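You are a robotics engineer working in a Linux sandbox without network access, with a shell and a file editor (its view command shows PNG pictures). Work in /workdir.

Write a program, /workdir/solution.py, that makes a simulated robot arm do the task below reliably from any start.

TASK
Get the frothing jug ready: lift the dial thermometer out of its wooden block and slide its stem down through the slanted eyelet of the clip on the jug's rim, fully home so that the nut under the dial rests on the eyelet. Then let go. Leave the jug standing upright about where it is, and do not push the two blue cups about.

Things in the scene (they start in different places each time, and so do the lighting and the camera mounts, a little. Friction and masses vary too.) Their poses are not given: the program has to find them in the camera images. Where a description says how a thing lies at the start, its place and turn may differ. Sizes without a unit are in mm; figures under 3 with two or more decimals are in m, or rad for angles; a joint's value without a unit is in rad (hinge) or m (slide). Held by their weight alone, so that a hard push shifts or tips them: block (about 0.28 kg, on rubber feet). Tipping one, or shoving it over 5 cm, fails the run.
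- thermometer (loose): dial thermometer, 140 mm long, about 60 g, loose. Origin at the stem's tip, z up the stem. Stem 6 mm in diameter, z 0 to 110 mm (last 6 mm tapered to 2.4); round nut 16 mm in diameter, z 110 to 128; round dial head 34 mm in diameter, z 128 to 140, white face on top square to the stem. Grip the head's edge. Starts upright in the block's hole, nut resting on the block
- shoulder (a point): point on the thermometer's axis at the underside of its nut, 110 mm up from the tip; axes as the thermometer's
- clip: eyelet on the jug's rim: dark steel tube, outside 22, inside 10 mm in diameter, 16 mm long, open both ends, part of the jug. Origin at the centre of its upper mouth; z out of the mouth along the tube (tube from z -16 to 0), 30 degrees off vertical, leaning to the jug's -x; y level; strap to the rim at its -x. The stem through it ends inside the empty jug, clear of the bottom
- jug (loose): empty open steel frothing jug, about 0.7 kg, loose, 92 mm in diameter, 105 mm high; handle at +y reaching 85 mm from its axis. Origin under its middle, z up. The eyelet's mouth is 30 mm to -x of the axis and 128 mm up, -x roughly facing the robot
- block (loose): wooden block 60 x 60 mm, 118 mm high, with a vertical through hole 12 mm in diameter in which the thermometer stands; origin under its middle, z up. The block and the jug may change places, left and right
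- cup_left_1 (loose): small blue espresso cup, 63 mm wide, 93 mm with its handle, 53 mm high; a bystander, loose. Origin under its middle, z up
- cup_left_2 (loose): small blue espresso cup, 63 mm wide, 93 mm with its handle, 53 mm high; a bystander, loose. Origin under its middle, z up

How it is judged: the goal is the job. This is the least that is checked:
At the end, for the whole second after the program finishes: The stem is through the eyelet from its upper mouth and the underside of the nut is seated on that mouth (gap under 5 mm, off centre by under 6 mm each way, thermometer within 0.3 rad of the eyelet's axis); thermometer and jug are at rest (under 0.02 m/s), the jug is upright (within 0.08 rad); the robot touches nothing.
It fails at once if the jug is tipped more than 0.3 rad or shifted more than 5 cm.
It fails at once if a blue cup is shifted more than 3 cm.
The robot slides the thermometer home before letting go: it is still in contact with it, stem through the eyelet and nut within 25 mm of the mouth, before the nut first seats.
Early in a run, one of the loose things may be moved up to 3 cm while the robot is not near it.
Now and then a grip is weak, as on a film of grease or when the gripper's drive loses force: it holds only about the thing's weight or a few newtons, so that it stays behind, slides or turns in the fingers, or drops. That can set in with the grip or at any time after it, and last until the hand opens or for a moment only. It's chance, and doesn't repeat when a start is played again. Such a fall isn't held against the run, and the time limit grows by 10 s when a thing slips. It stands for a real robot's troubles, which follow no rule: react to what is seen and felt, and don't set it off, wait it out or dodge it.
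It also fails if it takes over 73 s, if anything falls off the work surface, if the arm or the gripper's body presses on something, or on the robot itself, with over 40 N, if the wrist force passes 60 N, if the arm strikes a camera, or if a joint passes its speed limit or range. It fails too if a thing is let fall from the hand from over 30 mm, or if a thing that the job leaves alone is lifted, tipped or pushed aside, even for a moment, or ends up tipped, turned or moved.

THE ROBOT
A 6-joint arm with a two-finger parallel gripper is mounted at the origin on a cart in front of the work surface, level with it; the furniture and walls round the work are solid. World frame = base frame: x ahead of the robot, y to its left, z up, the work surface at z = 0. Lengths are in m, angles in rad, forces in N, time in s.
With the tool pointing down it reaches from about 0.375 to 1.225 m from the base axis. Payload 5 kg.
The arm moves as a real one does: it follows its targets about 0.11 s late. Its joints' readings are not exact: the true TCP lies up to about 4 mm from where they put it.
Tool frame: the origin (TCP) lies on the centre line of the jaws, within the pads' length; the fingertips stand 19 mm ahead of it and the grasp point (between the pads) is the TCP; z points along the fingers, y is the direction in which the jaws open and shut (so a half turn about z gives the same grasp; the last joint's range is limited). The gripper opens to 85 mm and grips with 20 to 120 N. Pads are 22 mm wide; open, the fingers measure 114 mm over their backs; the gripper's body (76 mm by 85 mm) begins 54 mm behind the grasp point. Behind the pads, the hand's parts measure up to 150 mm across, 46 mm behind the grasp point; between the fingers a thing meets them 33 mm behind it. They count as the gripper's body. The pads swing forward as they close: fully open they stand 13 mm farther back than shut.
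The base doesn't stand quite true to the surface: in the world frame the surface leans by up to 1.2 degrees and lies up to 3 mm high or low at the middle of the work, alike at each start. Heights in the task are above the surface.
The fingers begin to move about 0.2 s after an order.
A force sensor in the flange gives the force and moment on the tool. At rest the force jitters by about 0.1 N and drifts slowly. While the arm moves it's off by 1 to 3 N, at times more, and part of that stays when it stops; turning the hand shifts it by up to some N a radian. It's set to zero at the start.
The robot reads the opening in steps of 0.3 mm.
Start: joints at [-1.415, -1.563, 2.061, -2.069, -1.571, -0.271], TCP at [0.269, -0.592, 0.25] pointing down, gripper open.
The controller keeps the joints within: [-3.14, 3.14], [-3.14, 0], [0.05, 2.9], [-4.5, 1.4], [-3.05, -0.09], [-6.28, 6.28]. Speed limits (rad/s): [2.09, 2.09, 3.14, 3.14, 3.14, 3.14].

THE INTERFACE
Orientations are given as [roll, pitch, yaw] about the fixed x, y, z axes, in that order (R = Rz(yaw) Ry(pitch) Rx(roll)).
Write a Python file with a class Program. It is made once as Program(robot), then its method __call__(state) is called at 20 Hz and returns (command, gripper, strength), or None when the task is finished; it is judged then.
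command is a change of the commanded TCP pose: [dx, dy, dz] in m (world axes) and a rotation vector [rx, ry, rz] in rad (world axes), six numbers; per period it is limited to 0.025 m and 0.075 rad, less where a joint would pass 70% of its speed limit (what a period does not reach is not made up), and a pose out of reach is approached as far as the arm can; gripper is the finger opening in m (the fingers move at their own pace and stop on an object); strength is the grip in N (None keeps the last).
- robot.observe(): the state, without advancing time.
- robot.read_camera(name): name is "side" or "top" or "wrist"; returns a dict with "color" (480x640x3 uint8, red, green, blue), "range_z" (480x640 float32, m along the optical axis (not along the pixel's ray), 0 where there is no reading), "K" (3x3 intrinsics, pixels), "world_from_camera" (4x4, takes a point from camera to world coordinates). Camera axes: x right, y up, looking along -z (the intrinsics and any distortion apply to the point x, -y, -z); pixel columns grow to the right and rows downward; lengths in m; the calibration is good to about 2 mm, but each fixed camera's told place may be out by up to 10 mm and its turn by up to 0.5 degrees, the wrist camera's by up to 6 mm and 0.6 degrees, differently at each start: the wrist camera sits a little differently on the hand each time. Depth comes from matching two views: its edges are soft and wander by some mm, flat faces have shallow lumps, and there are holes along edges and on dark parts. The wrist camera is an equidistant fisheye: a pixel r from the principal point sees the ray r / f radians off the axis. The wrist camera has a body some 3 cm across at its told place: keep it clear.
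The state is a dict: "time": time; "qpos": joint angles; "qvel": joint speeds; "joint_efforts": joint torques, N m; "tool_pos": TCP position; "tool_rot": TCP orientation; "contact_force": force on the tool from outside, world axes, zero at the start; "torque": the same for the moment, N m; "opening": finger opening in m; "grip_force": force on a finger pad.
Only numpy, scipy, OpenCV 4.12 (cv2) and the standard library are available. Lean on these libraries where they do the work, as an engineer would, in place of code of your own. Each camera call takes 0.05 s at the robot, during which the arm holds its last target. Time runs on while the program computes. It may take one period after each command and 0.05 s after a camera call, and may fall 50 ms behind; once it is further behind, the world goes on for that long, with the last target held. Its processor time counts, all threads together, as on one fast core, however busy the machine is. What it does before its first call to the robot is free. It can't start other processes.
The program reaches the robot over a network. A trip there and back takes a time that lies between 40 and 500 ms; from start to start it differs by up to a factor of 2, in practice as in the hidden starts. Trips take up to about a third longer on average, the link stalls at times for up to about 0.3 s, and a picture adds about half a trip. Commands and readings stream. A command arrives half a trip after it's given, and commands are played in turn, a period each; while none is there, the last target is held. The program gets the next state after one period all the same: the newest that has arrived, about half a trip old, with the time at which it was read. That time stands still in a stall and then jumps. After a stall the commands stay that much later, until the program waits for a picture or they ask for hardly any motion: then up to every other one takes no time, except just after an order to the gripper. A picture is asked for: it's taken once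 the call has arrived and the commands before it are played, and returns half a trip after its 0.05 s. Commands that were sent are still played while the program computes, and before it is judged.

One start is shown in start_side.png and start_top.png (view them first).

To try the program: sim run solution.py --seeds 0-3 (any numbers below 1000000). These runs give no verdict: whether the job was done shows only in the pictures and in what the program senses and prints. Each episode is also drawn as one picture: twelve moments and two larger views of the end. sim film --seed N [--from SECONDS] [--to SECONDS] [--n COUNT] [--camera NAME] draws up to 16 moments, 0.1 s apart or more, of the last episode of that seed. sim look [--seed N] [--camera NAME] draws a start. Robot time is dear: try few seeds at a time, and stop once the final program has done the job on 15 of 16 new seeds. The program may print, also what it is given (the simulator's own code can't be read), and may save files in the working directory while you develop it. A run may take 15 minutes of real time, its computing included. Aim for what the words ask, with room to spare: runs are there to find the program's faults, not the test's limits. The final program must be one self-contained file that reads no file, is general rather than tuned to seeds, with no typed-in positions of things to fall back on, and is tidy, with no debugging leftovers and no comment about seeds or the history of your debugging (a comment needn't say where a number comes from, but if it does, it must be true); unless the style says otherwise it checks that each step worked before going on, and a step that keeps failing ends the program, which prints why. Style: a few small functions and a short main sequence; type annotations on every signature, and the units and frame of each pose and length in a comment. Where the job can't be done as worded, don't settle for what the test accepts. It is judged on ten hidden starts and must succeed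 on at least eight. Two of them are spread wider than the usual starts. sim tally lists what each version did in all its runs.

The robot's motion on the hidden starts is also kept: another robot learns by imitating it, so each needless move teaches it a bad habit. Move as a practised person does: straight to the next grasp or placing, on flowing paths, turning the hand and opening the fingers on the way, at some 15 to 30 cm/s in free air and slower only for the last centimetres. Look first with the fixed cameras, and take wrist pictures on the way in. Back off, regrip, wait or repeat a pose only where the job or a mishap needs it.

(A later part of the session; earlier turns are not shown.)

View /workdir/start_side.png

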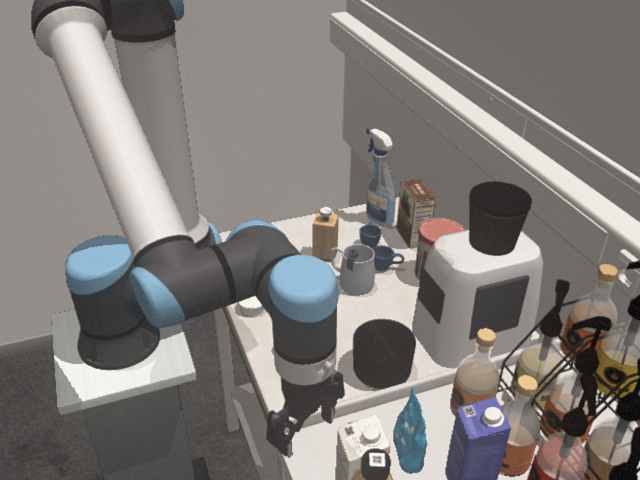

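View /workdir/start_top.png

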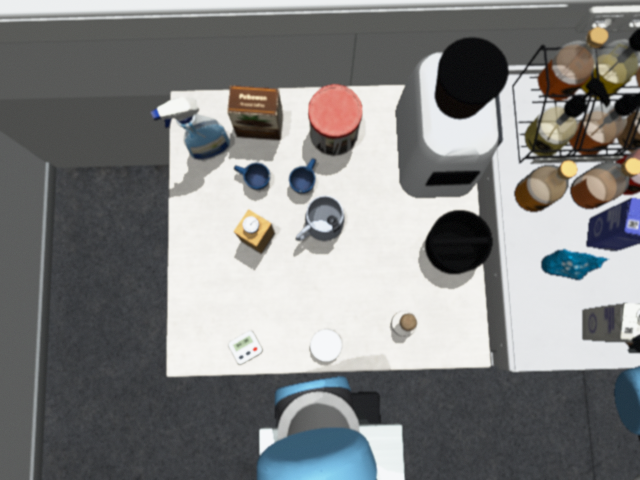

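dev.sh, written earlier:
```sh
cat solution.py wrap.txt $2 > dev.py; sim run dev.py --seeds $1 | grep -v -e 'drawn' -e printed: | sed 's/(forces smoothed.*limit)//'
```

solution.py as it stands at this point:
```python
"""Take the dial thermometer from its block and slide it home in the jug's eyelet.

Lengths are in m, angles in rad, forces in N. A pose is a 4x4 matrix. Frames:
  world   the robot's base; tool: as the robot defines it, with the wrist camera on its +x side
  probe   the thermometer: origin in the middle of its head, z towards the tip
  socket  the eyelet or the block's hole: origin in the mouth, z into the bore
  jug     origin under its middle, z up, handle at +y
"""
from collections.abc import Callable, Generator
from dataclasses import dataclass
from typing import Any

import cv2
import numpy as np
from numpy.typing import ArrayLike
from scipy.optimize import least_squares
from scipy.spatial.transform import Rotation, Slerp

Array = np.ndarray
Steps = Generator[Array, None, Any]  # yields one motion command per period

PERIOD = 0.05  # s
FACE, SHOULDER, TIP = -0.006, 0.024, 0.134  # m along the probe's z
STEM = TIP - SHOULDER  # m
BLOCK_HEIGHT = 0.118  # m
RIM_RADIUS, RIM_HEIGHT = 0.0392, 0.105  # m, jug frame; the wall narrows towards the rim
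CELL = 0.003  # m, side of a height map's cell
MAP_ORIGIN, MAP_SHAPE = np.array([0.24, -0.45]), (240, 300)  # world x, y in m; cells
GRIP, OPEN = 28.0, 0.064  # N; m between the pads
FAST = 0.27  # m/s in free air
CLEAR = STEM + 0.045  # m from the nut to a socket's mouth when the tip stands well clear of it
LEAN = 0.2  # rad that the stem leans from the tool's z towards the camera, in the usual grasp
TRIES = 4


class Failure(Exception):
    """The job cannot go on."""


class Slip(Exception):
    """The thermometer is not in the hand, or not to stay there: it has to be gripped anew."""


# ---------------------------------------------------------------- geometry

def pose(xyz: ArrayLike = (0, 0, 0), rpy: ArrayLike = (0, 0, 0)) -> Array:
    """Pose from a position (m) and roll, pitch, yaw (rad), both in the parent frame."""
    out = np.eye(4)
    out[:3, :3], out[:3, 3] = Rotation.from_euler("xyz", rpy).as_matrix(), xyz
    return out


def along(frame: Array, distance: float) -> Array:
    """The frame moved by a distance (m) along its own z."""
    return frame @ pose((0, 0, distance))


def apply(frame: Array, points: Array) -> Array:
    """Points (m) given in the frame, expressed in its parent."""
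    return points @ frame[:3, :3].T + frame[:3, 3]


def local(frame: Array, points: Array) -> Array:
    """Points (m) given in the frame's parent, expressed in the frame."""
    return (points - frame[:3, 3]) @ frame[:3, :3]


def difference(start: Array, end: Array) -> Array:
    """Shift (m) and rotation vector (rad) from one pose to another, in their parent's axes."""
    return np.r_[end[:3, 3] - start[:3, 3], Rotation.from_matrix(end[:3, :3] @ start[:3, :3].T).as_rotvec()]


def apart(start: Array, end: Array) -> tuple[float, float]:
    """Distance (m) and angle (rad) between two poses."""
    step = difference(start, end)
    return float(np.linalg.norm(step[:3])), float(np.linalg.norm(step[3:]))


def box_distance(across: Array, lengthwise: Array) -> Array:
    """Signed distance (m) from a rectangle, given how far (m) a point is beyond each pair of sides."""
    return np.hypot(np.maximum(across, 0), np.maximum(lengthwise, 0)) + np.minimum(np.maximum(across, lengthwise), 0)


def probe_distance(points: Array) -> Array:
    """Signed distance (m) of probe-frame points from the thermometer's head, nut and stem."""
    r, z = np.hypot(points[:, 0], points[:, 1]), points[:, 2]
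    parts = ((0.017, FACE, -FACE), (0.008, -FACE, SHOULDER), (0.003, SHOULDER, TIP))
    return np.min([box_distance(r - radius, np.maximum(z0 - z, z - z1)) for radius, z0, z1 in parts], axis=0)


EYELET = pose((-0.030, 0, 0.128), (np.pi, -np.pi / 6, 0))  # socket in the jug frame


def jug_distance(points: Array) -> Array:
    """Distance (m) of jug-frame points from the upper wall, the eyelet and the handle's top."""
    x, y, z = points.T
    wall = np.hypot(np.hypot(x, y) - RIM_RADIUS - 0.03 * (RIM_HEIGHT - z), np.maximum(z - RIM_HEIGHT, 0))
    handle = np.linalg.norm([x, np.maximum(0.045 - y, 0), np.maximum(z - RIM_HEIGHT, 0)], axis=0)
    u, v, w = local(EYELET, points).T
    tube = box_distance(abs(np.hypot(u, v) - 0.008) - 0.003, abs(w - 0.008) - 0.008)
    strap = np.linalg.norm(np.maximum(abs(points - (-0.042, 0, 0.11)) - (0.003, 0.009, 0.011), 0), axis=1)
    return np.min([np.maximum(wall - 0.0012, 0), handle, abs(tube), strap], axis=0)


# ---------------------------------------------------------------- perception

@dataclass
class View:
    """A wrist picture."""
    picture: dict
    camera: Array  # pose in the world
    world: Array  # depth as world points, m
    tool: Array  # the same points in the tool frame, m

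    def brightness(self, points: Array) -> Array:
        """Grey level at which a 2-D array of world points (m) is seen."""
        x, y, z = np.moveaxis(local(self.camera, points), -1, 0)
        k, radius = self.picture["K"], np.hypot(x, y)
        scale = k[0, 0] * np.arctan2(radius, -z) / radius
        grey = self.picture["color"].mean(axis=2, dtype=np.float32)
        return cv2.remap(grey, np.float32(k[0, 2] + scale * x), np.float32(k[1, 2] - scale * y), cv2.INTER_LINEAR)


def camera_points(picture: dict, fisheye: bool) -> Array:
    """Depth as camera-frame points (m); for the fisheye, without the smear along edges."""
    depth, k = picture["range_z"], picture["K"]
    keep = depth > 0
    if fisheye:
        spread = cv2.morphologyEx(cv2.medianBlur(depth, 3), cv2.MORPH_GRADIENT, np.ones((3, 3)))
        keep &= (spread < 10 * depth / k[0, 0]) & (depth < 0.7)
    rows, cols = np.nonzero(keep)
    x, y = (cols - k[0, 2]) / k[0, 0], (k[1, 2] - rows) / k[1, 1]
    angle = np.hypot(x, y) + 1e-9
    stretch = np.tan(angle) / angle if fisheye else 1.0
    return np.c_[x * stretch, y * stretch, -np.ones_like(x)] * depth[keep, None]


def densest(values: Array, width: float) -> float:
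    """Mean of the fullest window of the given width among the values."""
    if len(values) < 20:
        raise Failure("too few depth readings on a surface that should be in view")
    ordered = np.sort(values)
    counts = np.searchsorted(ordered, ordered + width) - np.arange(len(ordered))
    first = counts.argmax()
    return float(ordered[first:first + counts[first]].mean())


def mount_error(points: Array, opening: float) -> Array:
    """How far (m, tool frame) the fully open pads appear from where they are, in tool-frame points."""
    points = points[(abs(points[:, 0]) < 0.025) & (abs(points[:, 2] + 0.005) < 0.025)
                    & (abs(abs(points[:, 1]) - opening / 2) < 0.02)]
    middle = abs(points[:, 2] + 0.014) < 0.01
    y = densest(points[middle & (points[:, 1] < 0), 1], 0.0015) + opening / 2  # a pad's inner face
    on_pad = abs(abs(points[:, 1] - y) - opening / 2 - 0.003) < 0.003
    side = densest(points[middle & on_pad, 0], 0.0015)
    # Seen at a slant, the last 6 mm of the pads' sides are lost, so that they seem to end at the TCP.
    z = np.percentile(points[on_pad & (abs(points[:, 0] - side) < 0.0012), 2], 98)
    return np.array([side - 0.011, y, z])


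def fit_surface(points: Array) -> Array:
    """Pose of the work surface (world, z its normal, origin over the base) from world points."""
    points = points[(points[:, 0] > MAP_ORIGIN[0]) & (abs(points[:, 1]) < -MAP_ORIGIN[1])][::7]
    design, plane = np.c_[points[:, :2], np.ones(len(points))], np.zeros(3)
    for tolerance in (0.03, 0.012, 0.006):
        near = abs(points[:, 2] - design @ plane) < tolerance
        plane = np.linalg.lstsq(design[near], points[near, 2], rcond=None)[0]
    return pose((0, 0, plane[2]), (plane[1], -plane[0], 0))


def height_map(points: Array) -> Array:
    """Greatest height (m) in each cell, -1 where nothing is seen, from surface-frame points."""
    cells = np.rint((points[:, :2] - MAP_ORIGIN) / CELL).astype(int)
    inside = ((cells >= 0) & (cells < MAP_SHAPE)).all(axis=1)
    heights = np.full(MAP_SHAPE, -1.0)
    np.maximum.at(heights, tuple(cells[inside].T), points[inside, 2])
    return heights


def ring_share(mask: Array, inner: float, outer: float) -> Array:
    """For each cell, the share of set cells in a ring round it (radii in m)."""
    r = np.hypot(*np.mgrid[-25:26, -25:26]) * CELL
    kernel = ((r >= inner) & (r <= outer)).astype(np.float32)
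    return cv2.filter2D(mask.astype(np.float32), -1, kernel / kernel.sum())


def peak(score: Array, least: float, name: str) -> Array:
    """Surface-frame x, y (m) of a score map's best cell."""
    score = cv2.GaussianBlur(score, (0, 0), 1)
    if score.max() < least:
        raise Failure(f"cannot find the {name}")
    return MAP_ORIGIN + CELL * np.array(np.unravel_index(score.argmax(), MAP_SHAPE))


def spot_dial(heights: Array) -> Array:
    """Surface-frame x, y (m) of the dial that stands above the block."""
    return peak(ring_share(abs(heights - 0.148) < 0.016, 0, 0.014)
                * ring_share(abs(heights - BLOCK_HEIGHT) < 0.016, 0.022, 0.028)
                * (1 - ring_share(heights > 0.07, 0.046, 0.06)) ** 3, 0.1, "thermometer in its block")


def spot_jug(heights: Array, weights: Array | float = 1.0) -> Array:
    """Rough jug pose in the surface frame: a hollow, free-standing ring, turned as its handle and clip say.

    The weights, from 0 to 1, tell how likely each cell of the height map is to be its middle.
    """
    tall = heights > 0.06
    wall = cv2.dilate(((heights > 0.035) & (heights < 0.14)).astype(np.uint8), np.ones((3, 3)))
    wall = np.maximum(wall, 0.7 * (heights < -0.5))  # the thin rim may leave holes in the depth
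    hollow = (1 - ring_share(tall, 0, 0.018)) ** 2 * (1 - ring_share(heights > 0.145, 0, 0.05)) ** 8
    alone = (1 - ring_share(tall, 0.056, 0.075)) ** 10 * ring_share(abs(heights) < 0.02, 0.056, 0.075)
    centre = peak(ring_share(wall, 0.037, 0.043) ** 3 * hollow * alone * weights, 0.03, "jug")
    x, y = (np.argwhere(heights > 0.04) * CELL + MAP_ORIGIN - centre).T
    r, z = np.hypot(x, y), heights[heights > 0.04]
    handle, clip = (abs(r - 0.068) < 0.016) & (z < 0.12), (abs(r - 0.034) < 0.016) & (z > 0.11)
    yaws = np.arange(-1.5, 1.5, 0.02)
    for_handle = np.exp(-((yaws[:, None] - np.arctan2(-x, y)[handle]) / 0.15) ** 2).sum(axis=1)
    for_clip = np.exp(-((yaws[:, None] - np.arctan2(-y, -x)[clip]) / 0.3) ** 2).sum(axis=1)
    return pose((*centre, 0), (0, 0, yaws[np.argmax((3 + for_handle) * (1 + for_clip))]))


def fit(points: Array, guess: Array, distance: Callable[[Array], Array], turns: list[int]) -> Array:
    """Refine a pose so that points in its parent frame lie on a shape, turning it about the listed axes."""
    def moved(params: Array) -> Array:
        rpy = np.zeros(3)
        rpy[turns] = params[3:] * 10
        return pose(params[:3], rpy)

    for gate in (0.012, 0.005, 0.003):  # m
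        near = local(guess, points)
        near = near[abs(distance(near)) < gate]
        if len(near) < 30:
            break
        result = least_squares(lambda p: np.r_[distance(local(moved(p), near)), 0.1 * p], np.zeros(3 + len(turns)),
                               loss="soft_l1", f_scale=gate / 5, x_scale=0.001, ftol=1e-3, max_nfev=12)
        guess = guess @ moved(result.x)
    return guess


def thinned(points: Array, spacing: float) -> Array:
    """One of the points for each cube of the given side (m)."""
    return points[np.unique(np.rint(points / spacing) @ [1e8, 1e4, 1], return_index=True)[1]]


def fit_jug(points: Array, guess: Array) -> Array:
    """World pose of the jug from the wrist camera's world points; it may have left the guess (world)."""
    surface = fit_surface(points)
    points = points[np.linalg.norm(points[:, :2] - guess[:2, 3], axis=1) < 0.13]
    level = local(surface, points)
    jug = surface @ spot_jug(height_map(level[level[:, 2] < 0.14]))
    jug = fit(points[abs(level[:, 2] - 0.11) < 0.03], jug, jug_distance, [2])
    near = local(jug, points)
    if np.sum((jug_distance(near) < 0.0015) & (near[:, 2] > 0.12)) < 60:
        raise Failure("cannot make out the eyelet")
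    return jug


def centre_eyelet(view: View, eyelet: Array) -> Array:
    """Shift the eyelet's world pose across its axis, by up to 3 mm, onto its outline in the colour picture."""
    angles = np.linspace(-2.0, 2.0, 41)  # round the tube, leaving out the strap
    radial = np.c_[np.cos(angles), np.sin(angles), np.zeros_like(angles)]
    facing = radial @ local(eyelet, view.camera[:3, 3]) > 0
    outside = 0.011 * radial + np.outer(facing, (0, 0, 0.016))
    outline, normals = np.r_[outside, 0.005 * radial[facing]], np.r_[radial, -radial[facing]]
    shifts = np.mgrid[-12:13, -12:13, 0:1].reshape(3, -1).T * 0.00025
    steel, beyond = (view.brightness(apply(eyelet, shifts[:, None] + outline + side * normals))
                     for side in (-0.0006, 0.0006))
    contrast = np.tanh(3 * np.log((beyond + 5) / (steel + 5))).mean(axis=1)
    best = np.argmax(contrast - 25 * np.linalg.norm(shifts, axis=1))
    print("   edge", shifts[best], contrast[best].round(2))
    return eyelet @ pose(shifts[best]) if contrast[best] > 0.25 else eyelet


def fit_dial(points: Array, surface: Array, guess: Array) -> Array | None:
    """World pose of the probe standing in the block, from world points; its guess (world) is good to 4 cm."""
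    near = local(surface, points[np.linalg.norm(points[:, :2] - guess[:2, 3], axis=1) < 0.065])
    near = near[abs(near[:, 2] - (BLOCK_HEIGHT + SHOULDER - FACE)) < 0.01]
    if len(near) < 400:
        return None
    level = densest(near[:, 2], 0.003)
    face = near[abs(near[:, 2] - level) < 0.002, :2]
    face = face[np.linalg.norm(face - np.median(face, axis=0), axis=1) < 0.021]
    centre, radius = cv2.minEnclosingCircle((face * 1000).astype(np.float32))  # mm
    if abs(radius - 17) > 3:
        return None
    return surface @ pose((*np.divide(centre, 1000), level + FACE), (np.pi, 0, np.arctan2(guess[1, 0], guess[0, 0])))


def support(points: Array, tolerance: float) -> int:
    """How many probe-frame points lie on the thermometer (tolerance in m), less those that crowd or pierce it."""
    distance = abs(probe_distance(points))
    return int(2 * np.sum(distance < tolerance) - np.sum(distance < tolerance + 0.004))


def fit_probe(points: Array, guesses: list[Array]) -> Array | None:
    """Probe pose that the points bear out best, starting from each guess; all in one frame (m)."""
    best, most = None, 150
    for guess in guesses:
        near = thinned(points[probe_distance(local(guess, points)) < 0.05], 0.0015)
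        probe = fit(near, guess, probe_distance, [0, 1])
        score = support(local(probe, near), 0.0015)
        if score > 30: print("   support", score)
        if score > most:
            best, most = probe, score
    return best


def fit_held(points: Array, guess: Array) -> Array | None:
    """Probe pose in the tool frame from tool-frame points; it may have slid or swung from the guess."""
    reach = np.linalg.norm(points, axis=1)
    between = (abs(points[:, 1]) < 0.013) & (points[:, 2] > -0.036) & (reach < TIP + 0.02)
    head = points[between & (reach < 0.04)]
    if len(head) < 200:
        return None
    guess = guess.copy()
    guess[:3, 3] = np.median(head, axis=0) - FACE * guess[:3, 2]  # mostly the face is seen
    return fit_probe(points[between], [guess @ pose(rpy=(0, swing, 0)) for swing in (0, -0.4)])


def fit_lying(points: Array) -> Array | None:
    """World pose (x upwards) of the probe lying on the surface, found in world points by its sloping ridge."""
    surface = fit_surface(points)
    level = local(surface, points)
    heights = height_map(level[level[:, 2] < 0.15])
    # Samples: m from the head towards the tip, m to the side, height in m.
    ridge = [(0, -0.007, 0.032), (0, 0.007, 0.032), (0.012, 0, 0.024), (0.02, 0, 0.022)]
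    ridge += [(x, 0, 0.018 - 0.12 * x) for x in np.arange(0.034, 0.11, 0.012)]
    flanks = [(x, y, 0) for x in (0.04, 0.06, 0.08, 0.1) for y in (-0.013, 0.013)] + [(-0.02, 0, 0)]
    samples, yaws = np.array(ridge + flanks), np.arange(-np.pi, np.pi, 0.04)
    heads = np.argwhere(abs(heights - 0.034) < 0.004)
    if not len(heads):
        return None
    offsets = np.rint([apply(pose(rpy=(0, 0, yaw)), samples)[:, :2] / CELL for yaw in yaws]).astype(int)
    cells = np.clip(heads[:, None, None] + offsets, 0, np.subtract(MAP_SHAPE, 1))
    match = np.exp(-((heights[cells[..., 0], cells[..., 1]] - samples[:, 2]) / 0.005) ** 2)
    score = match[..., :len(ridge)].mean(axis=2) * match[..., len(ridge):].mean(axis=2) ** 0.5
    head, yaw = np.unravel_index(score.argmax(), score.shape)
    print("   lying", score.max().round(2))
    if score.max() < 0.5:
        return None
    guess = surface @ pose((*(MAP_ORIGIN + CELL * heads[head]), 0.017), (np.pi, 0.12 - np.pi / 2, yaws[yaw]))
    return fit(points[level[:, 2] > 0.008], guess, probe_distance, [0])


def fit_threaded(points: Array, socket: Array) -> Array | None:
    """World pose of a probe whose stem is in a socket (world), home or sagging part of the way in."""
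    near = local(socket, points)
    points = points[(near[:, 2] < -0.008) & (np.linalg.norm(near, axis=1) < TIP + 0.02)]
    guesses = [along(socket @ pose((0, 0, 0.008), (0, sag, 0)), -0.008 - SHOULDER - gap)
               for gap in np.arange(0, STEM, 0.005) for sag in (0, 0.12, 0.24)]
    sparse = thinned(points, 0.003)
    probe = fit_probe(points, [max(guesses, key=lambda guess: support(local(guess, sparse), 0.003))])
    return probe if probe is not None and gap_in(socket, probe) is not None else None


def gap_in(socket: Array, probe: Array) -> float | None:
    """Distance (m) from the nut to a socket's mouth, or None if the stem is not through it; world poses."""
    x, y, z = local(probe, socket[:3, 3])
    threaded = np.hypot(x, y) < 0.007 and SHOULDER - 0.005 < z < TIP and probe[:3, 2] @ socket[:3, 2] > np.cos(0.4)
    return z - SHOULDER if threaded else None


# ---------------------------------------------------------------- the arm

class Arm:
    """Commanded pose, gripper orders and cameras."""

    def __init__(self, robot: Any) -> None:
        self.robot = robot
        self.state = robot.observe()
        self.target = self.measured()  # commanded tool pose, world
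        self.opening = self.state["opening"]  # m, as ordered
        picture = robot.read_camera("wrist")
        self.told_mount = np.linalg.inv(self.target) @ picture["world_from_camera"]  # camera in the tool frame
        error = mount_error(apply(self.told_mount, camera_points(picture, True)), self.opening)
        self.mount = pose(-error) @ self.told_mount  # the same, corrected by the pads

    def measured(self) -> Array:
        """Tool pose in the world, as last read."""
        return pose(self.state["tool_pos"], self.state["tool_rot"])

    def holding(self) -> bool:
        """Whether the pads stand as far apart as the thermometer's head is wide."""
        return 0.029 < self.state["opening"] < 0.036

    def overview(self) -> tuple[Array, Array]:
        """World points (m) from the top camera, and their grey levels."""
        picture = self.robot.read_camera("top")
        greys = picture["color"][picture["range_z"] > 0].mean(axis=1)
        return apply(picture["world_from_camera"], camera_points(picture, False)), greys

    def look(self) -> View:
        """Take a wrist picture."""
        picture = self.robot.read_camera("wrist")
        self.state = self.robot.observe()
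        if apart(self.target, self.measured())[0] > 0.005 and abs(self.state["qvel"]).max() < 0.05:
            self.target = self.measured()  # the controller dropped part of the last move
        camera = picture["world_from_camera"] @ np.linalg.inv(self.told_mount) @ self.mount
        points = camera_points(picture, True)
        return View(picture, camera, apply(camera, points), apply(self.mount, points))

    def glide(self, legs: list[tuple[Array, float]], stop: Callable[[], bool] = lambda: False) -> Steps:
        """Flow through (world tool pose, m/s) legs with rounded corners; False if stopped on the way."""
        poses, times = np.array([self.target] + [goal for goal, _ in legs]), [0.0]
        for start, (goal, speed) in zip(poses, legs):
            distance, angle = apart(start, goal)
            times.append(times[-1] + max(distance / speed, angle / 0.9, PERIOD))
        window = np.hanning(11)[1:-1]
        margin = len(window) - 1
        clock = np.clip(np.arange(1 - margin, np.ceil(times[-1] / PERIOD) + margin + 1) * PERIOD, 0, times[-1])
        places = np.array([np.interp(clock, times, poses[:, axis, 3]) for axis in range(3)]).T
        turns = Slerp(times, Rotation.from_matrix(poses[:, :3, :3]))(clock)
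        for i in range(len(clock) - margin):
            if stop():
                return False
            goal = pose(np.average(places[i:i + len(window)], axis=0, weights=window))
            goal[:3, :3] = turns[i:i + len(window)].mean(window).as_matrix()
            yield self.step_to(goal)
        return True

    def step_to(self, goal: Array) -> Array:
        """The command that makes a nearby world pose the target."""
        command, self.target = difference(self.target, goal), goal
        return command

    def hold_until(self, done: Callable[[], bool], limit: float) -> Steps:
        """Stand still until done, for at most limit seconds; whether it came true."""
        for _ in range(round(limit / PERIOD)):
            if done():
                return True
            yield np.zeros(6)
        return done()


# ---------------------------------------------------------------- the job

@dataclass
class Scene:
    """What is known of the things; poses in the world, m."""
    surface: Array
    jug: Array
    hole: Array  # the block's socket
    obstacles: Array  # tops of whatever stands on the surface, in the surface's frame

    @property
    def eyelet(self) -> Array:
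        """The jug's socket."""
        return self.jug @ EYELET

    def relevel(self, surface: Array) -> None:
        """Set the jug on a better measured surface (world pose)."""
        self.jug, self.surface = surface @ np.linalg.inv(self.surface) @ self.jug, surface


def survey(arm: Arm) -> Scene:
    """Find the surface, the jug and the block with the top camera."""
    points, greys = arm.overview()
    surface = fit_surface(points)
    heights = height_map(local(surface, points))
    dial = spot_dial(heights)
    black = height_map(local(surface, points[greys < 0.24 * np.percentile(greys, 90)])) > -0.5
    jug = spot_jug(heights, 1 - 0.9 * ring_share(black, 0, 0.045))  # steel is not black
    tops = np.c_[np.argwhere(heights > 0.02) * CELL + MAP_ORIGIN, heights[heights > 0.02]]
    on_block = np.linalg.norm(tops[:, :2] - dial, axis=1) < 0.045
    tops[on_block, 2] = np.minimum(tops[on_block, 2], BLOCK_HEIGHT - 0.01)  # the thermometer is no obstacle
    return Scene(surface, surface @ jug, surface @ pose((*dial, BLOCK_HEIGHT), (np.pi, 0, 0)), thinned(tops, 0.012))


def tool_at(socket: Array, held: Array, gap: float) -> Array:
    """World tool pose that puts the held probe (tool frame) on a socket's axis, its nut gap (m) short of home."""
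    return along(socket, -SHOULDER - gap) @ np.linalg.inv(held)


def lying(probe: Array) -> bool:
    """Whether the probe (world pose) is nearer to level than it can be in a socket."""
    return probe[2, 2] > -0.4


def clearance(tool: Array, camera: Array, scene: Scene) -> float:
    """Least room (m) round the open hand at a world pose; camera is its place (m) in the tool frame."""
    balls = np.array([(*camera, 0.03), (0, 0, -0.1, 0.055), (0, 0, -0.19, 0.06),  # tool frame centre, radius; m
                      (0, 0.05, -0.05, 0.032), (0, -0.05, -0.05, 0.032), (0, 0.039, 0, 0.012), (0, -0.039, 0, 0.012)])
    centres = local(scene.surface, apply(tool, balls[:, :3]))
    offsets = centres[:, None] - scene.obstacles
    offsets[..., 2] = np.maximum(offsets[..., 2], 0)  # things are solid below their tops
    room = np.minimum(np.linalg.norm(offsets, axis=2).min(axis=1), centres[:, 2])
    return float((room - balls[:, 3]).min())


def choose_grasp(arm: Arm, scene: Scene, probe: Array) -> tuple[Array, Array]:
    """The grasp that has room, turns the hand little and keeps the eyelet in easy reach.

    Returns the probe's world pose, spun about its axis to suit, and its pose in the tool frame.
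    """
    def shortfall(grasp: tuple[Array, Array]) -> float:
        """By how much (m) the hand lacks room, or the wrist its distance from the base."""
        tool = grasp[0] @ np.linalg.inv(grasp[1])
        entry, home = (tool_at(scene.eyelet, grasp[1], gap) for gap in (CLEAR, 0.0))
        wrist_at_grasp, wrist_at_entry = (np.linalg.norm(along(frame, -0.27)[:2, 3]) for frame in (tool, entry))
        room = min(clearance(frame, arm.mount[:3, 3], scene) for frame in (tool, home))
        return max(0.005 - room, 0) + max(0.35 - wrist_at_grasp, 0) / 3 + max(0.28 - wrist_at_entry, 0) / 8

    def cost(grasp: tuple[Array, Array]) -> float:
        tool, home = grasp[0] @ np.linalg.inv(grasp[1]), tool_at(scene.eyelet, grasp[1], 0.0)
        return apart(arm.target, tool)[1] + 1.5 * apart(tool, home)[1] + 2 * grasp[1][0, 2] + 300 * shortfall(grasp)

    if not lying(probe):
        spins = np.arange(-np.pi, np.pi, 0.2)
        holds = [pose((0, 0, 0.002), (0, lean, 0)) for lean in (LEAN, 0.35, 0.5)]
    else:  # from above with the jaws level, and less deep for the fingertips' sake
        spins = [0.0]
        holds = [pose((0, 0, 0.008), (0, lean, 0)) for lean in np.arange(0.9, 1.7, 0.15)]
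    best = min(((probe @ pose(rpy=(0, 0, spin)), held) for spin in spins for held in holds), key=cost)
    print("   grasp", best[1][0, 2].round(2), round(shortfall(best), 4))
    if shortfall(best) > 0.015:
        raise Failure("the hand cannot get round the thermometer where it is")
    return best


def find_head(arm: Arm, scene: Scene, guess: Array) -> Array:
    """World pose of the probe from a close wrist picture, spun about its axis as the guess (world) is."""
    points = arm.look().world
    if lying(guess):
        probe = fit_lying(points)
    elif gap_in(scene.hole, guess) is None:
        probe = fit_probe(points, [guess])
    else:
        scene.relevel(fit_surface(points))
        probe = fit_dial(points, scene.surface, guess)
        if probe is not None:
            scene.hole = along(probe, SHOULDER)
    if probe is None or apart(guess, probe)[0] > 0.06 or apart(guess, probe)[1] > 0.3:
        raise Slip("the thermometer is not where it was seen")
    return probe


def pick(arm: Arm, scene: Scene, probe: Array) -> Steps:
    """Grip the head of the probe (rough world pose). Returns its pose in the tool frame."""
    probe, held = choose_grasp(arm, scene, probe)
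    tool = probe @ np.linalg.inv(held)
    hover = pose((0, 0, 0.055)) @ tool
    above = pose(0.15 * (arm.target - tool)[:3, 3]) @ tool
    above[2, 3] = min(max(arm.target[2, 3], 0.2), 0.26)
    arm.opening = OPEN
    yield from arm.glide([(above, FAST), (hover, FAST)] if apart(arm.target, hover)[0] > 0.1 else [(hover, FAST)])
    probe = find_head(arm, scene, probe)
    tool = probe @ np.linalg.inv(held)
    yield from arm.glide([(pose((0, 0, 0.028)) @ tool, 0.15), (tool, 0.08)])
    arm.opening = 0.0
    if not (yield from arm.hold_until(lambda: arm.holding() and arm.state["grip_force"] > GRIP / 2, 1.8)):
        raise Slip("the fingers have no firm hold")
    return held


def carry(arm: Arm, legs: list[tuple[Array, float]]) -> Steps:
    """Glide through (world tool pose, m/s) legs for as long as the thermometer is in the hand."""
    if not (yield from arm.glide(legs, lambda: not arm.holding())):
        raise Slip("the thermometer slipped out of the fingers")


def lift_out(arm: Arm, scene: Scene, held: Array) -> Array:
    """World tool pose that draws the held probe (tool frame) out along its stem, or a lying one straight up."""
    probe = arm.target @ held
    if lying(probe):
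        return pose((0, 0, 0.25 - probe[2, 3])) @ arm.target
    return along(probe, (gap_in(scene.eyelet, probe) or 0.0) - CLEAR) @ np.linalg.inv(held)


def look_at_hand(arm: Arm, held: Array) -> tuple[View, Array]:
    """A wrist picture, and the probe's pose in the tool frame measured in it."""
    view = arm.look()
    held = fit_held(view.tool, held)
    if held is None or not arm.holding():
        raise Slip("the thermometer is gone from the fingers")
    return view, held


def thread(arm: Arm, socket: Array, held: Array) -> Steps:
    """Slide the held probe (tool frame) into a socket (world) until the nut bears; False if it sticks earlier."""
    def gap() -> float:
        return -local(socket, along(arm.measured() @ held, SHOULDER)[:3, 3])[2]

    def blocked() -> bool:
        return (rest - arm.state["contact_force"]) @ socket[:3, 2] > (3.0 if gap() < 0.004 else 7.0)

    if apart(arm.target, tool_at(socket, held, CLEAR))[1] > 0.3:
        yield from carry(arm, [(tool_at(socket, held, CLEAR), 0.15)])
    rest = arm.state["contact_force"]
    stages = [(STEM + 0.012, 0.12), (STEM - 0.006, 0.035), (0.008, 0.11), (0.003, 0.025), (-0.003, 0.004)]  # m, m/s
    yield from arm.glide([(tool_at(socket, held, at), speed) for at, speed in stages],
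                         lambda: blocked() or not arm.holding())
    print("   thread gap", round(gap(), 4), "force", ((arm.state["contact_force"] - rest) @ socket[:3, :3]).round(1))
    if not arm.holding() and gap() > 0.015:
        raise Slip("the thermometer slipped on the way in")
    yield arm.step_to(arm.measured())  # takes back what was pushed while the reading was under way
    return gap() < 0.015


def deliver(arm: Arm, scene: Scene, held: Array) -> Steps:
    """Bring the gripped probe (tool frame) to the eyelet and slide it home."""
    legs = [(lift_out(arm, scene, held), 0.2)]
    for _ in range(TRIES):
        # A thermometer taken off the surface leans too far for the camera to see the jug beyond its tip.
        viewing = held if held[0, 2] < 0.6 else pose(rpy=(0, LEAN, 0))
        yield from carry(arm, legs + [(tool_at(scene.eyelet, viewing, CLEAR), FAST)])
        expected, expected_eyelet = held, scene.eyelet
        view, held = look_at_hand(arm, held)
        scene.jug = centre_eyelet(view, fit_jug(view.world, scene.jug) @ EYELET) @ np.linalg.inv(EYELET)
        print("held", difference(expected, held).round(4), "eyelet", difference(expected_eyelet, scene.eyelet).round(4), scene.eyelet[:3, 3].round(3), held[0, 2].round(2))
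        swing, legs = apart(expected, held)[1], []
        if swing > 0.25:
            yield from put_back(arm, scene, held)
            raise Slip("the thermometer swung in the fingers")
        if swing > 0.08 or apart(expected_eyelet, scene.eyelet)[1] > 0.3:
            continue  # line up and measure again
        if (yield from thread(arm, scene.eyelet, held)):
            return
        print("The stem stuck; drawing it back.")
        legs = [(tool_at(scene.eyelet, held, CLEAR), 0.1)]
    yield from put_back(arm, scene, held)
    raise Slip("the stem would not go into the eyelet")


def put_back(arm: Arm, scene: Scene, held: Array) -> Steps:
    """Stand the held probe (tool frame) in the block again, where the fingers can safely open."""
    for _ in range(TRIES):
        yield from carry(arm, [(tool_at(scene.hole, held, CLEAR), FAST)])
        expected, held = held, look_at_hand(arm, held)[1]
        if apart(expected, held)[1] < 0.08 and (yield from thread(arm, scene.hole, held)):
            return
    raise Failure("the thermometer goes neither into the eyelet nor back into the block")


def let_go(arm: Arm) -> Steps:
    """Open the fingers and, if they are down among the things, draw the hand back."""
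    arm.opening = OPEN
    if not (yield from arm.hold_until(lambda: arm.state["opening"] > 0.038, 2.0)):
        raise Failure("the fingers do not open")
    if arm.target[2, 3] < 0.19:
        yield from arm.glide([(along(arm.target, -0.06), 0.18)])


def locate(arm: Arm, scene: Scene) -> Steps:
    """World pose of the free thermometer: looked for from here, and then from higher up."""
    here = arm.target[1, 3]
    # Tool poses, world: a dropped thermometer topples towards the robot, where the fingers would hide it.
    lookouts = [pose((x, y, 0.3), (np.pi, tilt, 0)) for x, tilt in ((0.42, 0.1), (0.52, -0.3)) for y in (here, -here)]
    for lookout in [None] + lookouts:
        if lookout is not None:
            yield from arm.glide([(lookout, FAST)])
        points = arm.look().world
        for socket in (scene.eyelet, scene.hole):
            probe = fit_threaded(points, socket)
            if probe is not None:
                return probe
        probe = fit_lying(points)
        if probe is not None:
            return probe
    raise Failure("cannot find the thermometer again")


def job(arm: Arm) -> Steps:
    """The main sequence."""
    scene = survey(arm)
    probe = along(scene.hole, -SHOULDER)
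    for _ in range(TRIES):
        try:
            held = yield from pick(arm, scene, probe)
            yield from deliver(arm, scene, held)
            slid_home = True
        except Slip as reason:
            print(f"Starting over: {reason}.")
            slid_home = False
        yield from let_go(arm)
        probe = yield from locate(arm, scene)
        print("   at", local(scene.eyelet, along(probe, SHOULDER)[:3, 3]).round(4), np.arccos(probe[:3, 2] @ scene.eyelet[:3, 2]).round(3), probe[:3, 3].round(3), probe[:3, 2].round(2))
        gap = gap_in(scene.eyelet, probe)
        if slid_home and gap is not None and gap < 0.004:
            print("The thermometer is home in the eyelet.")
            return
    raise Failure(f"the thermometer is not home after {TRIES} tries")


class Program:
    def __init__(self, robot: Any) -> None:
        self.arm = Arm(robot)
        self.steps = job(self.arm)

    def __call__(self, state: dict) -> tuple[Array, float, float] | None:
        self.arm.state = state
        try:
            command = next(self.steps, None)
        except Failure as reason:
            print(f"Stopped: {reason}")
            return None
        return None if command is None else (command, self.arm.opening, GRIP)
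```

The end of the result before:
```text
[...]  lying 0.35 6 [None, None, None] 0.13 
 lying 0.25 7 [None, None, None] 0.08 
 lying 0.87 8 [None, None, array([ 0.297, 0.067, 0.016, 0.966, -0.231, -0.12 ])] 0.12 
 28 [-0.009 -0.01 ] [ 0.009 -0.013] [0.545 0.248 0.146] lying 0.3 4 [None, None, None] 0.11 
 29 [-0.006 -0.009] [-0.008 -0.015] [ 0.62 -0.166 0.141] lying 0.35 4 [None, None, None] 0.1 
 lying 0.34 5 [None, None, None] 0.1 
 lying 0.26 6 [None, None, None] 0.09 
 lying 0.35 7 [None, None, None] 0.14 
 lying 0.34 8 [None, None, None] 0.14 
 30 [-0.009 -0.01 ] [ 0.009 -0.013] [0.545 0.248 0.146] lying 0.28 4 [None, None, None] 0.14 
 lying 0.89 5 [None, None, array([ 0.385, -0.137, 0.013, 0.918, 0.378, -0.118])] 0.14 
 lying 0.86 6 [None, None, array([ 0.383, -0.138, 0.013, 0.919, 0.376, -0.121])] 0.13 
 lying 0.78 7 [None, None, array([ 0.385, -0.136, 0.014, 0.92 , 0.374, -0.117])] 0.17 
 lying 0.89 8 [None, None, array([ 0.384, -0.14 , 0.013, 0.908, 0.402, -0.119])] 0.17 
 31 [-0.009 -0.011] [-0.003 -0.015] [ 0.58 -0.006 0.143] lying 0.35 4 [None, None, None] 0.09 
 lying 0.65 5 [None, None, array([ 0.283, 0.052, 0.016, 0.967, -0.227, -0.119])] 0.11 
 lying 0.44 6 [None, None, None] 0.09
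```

```bash
cd /workdir; python3 - <<'E'
s=open('solution.py').read()
a='''    distance = abs(probe_distance(points))
    return int(2 * np.sum(distance < tolerance) - np.sum(distance < tolerance + 0.004))'''
assert a in s
s=s.replace(a,'''    distance = abs(probe_distance(points))
    under_head = (abs(points[:, 2] + FACE) < 0.003) & (np.hypot(points[:, 0], points[:, 1]) < 0.014)  # out of sight
    return int(2 * np.sum((distance < tolerance) & ~under_head) - np.sum(distance < tolerance + 0.004))''')
open('solution.py','w').write(s)
E
sed -i 's/if s.n or (s.arm.holding() and st\[.grip_force.\]>10)/if s.n or (s.arm.holding() and st["grip_force"]>10 and eval(COND))/' drop.txt
t(){ (echo "DROP=$1;COND='$3'"; cat drop.txt) > d.txt; echo DROP $1 $3; bash dev.sh $2 d.txt; }
t 38 23 True; t 28 6 True; t 1 2 'len(s.rr.pics)>3 and s.arm.target[2,3]<.2'; t 1 7 'len(s.rr.pics)>3 and s.arm.target[2,3]<.17'
```

```text
DROP 38 True
seed 23: stopped at 21.17 s: the arm or the gripper's body pressed on something with over 40 N (arm wrist2 on trunking_c0) (21.17 s, 0.57 s of it while the program computed)
  peaks : {'wrist_N': 10.54, 'joint_speed': 0.3}
       grasp 0.2 0.0
    Starting over: the thermometer is gone from the fingers.
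       lying 0.91
       at [-0.2619 -0.0352 -0.0178] 0.979 [ 0.393 -0.064  0.015] [ 0.91  0.4  -0.12]
       grasp 0.98 0.0042
       lying 0.75
       support 912
       edge [ 0.00025 -0.00025  0.     ] 0.39
    held [ 0.0007  0.0003  0.0004 -0.0007  0.0022 -0.003 ] eyelet [-0.0107  0.0086  0.0002  0.0034 -0.0056  0.0457] [ 0.641 -0.078  0.126] 0.98
       thread gap 0.0039 force [ 0.8 -0.6 -8. ]
1 run
DROP 28 True
seed 6: ran (30.09 s, 0.7 s of it while the program computed)
  peaks : {'wrist_N': 11.48, 'joint_speed': 0.35}
       grasp 0.2 0.0
    Starting over: the thermometer slipped out of the fingers.
       lying 0.24
       lying 0.93
       at [-0.3237 -0.0859 -0.0565] 1.905 [0.37  0.    0.017] [-0.72 -0.68 -0.13]
       grasp 0.78 0.0
       lying 0.82
       support 1092
       support 1094
       edge [ 0.001  -0.0005  0.    ] 0.45
    held [-1.600e-03 -1.000e-04  1.200e-03  5.000e-03 -1.939e-01 -5.100e-03] eyelet [-0.01    0.0074  0.0022  0.002  -0.0021  0.0576] [ 0.664 -0.015  0.127] 0.65
       support 1101
       support 1101
       edge [ 0.001   -0.00075  0.     ] 0.55
    held [ 0.     -0.      0.0001 -0.0003  0.0018  0.001 ] eyelet [-0.0001  0.      0.     -0.0002  0.0001  0.0058] [ 0.663 -0.015  0.127] 0.65
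       thread gap 0.0015 force [ 0.5 -1.2 -5.2]
       support 723
       at [-0.0021  0.0002 -0.0012] 0.021 [ 0.65  -0.02   0.148] [ 0.46  0.19 -0.87]
    The thermometer is home in the eyelet.
    log 1799216138150173205
1 run
DROP 1 len(s.rr.pics)>3 and s.arm.target[2,3]<.2
seed 2: ran (13.72 s, 0.32 s of it while the program computed)
  peaks : {'wrist_N': 51.71, 'joint_speed': 0.3}
       grasp 0.2 0.0
       support 1079
       support 1079
       edge [0.0005 0.     0.    ] 0.28
    held [-0.0006  0.0003  0.0006  0.0088  0.     -0.0018] eyelet [-0.0153 -0.0011 -0.0011  0.0056 -0.007  -0.0075] [ 0.598 -0.075  0.126] 0.2
       thread gap 0.0127 force [  1.1   2.4 -11.9]
       support 747
       at [0.0005 0.0003 0.0006] 0.019 [ 0.587 -0.073  0.146] [ 0.48 -0.09 -0.87]
    The thermometer is home in the eyelet.
    log 1799216196478531237
1 run
DROP 1 len(s.rr.pics)>3 and s.arm.target[2,3]<.17
seed 7: ran (13.14 s, 0.51 s of it while the program computed)
  peaks : {'wrist_N': 12.0, 'joint_speed': 0.27}
       grasp 0.2 0.0
       support 1035
       support 1035
       edge [0.00125 0.      0.     ] 0.47
    held [-0.0008 -0.0002  0.0006  0.0092  0.0066 -0.0019] eyelet [-0.0121  0.0011 -0.0025 -0.0064  0.0023  0.0189] [0.574 0.131 0.128] 0.21
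       thread gap 0.0025 force [ 1.5 -0.7 -9.5]
       support 767
       at [ 0.0002 -0.0005  0.0006] 0.012 [0.562 0.129 0.148] [ 0.5   0.07 -0.86]
    The thermometer is home in the eyelet.
    log 1799216234356993349
1 run
```

```bash
cd /workdir; python3 - <<'E'
import re
s=open('solution.py').read()
def rep(a,b):
    global s
    assert s.count(a)==1,a
    s=s.replace(a,b)
def between(a,b,new):
    global s
    i=s.index(a);j=s.index(b,i);s=s[:i]+new+s[j:]
rep("GRIP, OPEN = 28.0, 0.064  # N; m between the pads\n","GRIP = 20.0  # N; light, so that a blocked thermometer slides in the fingers before the wrist is overloaded\nOPEN = 0.064  # m between the pads\n")
between("    balls = np.array(","    centres = local(",'''    balls = np.array([  # tool frame centre and radius, m
        (0, 0.039, 0, 0.012), (0, -0.039, 0, 0.012), (0, 0.05, -0.05, 0.032), (0, -0.05, -0.05, 0.032),  # fingers
        (*camera, 0.03), (0, 0, -0.1, 0.055), (0, 0, -0.19, 0.06), (0, 0, -WRIST, 0.1)])
''')
rep("along(frame, -0.27)","along(frame, -WRIST)")
rep("BLOCK_HEIGHT = 0.118  # m\n","BLOCK_HEIGHT = 0.118  # m\nWRIST = 0.27  # m from the TCP back to the wrist's centre\n")
rep("if shortfall(best) > 0.015:","if shortfall(best) > 0.018:")
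between("def fit_jug(","def centre_eyelet",'''def fit_jug(view: View, guess: Array) -> Array | None:
    """World pose of the jug in a wrist picture; it may have been moved a few cm from the guess (world)."""
    surface = fit_surface(view.world)
    points = view.world[np.linalg.norm(view.world[:, :2] - guess[:2, 3], axis=1) < 0.13]
    level = local(surface, points)
    jug = spot_jug(height_map(level[level[:, 2] < 0.14]))
    if jug is None:
        return None
    jug = fit(points[abs(level[:, 2] - 0.11) < 0.03], surface @ jug, jug_distance, [2])
    near = local(jug, points)
    if np.sum((jug_distance(near) < 0.0015) & (near[:, 2] > 0.12)) < 60:  # points on the eyelet
        return None
    return centre_eyelet(view, jug @ EYELET) @ np.linalg.inv(EYELET)


''')
between("def peak(","def spot_dial",'''def peak(score: Array, least: float) -> Array | None:
    """Surface-frame x, y (m) of a score map's best cell, if it scores at least so much."""
    score = cv2.GaussianBlur(score, (0, 0), 1)
    return MAP_ORIGIN + CELL * np.array(np.unravel_index(score.argmax(), MAP_SHAPE)) if score.max() >= least else None


''')
rep("def spot_dial(heights: Array) -> Array:","def spot_dial(heights: Array) -> Array | None:")
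rep(', 0.1, "thermometer in its block")',', 0.1)')
rep("= 1.0) -> Array:","= 1.0) -> Array | None:")
rep(''', 0.03, "jug")
''',''', 0.03)
    if centre is None:
        return None
''')
between("def survey(","    tops = np.c_",'''def survey(arm: Arm) -> Scene:
    """Find the surface, the jug and the block with the top camera."""
    for _ in range(TRIES):
        points, greys = arm.overview()
        surface = fit_surface(points)
        heights = height_map(local(surface, points))
        black = height_map(local(surface, points[greys < 0.24 * np.percentile(greys, 90)])) > -0.5
        dial, jug = spot_dial(heights), spot_jug(heights, 1 - 0.9 * ring_share(black, 0, 0.045))  # steel is not black
        if dial is not None and jug is not None:
            break
    else:
        raise Failure("the top camera does not show both the thermometer and the jug")
''')
between("def deliver(","def put_back",'''def deliver(arm: Arm, scene: Scene, held: Array) -> Steps:
    """Bring the gripped probe (tool frame) to the eyelet, measure both in one picture, and slide it home."""
    legs, gap = [(lift_out(arm, scene, held), 0.2)], CLEAR
    for _ in range(TRIES):
        # A thermometer taken off the surface leans too far for the camera to see the jug beyond its tip.
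        viewing = held if held[0, 2] < 0.6 else pose(rpy=(0, LEAN, 0))
        yield from carry(arm, legs + [(tool_at(scene.eyelet, viewing, gap), FAST)])
        expected, legs = held, []
        view, held = look_at_hand(arm, held)
        swing, jug = apart(expected, held)[1], fit_jug(view, scene.jug)
        if swing > 0.25:
            break
        if jug is None:
            gap = CLEAR + 0.04  # for a wider view
            continue
        shift, turn = apart(scene.jug, jug)
        print("held", difference(expected, held).round(4), "jug", difference(scene.jug, jug).round(4), jug[:3, 3].round(3), held[0, 2].round(2))
        scene.jug, gap = jug, CLEAR
        if swing > 0.08 or shift > 0.025 or turn > 0.3:
            continue  # too far out to trust one picture: line up and measure again
        if (yield from thread(arm, scene.eyelet, held)):
            return
        print("The stem stuck; drawing it back.")
        legs = [(tool_at(scene.eyelet, held, CLEAR), 0.1)]
    yield from put_back(arm, scene, held, legs)
    raise Slip("the thermometer swung in the fingers or would not go in")


''')
between("def put_back(","    raise Failure(\"the thermometer goes neither",'''def put_back(arm: Arm, scene: Scene, held: Array, legs: list[tuple[Array, float]]) -> Steps:
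    """After the given legs, stand the held probe (tool frame) in the block, where the fingers can safely open."""
    for _ in range(TRIES if held[0, 2] < 0.6 else 0):
        yield from carry(arm, legs + [(tool_at(scene.hole, held, CLEAR), FAST)])
        expected, held, legs = held, look_at_hand(arm, held)[1], []
        if apart(expected, held)[1] < 0.08 and (yield from thread(arm, scene.hole, held)):
            return
''')
open('solution.py','w').write(s)
E
sed -i 's/c\[0\],0.0358/c[0],0.041/' drop.txt
t(){ (echo "DROP=$1;COND='$3'"; cat drop.txt) > d.txt; echo DROP $1 $3; bash dev.sh $2 d.txt; }
t 1 2 'len(s.rr.pics)>3 and s.arm.target[2,3]<.23'; t 38 23 True
cat > d.txt <<'E'
_l=look_at_hand;_n=[0]
def look_at_hand(arm,held):
    v,h=_l(arm,held);_n[0]+=1
    return v,(h@pose(rpy=(0,-.3,0)) if _n[0]==1 else h)
E
echo swing; bash dev.sh 30 d.txt
cat > d.txt <<'E'
_s=survey
def survey(arm):
    s=_s(arm);a=np.random.default_rng().uniform(0,6.3);d=np.array([np.cos(a),np.sin(a),0])*.03;print('shift',d);s.jug=pose(d)@s.jug;s.hole=pose(d)@s.hole;return s
E
echo shift; bash dev.sh 15,17 d.txt
```

```text
DROP 1 len(s.rr.pics)>3 and s.arm.target[2,3]<.23
seed 2: ran (22.0 s, 1.04 s of it while the program computed)
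  peaks : {'wrist_N': 8.19, 'joint_speed': 0.3}
       grasp 0.2 0.0
       support 1063
       support 1063
       edge [0.0005  0.00025 0.     ] 0.29
    held [-0.0008  0.0002  0.0006  0.0075  0.0009 -0.0015] jug [-0.0142 -0.0007 -0.0011  0.0053 -0.0073 -0.0026] [ 0.628 -0.079 -0.002] 0.2
       thread gap 0.0757 force [ 0.9  0.7 -1.8]
    Starting over: the thermometer slipped on the way in.
       support 872
       at [-0.0016  0.     -0.0229] 0.047 [ 0.573 -0.071  0.165] [ 0.53 -0.1  -0.84]
       grasp 0.2 0.0
    Starting over: the thermometer is not where it was seen.
       support 780
       at [-0.0011 -0.0008 -0.0005] 0.009 [ 0.585 -0.072  0.146] [ 0.49 -0.09 -0.86]
       grasp 0.2 0.0
       support 616
       support 1046
       support 1046
       edge [ 0.00075 -0.00025  0.     ] 0.33
    held [-0.0026  0.0004  0.0006  0.0005  0.0306 -0.0001] jug [ 0.0002 -0.0003  0.      0.0003  0.0001 -0.0083] [ 0.628 -0.079 -0.002] 0.23
       thread gap 0.0004 force [-0.5  0.2 -6.4]
       support 786
       at [-0.0004 -0.0006 -0.0002] 0.014 [ 0.586 -0.072  0.146] [ 0.5  -0.09 -0.86]
    The thermometer is home in the eyelet.
    log 1799216318269796773
1 run
DROP 38 True
seed 23: ran (11.72 s, 0.49 s of it while the program computed)
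  peaks : {'wrist_N': 2.22, 'joint_speed': 0.3}
       grasp 0.2 0.0
    Starting over: the thermometer slipped out of the fingers.
       lying 0.3
       lying 0.88
       at [-0.2852 -0.0643 -0.0301] 0.97 [ 0.366 -0.034  0.015] [ 0.93  0.36 -0.12]
       grasp 0.98 0.0238
    Stopped: the hand cannot get round the thermometer where it is
    log 1799216372119998055
1 run
swing
seed 30: ran (26.4 s, 0.68 s of it while the program computed)
  peaks : {'wrist_N': 10.51, 'joint_speed': 0.36}
       grasp 0.2 0.0
       support 1049
       support 1049
       edge [ 0.001   -0.00025  0.     ] 0.46
       support 1019
       support 963
       support 1028
       support 1028
       thread gap -0.0 force [-0.4  0.2 -3.8]
    Starting over: the thermometer swung in the fingers or would not go in.
       support 818
       at [-0.2179 -0.2113 -0.1158] 0.527 [0.421 0.261 0.145] [ 0.    0.01 -1.  ]
       grasp 0.2 0.0
       support 1027
       support 1027
       edge [ 0.00075 -0.0005   0.     ] 0.47
    held [-0.0008  0.0001  0.0002  0.0067 -0.0036 -0.0013] jug [ 0.0044  0.0126  0.0002  0.0069 -0.0042  0.0153] [ 0.604 -0.023 -0.002] 0.2
       thread gap 0.0012 force [-0.4 -0.4 -5.5]
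       support 804
       at [-0.002  -0.0012 -0.0006] 0.024 [ 0.562 -0.009  0.146] [ 0.48 -0.18 -0.86]
    The thermometer is home in the eyelet.
    log 1799216399496594461
1 run
shift
seed 15: ran (16.11 s, 0.78 s of it while the program computed)
  peaks : {'wrist_N': 9.53, 'joint_speed': 0.53}
    shift [0.02299037 0.01927286 0.        ]
       grasp 0.2 0.0011
       support 1075
       support 1075
       edge [0. 0. 0.] 0.47
    held [ 0.0002 -0.0002  0.0001 -0.0019 -0.0069  0.0004] jug [-0.0288 -0.0152 -0.0004  0.0031 -0.0021 -0.0173] [ 0.441 -0.092 -0.004] 0.19
       support 1033
       support 1033
       edge [ 0.     -0.0005  0.    ] 0.61
    held [-0.      0.0004  0.0001  0.0056  0.0026 -0.0011] jug [ 0.0005  0.0001 -0.0002  0.0005 -0.0011 -0.0135] [ 0.442 -0.092 -0.004] 0.19
       thread gap 0.0012 force [ 0.5 -0.5 -7.5]
       support 853
       at [ 0.0001 -0.0003 -0.0011] 0.021 [ 0.4   -0.086  0.146] [ 0.5  -0.09 -0.86]
    The thermometer is home in the eyelet.
    log 1799216457125209406
seed 17: ran (15.68 s, 0.61 s of it while the program computed)
  peaks : {'wrist_N': 9.69, 'joint_speed': 0.54}
    shift [-0.02359691 -0.01852528  0.        ]
       grasp 0.2 0.0
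       support 1018
       support 1018
       edge [ 0.00125 -0.0005   0.     ] 0.71
    held [-0.0017  0.0003  0.      0.0105 -0.     -0.0021] jug [ 0.0264  0.0218 -0.0018  0.0085 -0.0084  0.025 ] [ 0.513 -0.054 -0.001] 0.2
       support 1029
       support 1029
       edge [ 0.0005  -0.00075  0.     ] 0.67
    held [ 0.0001 -0.0001 -0.      0.0018 -0.0012 -0.0004] jug [-0.0004  0.0001 -0.0009  0.      0.0012 -0.0006] [ 0.512 -0.054 -0.002] 0.2
       thread gap 0.0011 force [ 0.3 -1.1 -7.1]
       support 797
       at [-0.0014 -0.     -0.0008] 0.006 [ 0.469 -0.064  0.146] [ 0.5   0.1  -0.86]
    The thermometer is home in the eyelet.
    log 1799216457280187666
2 run
```

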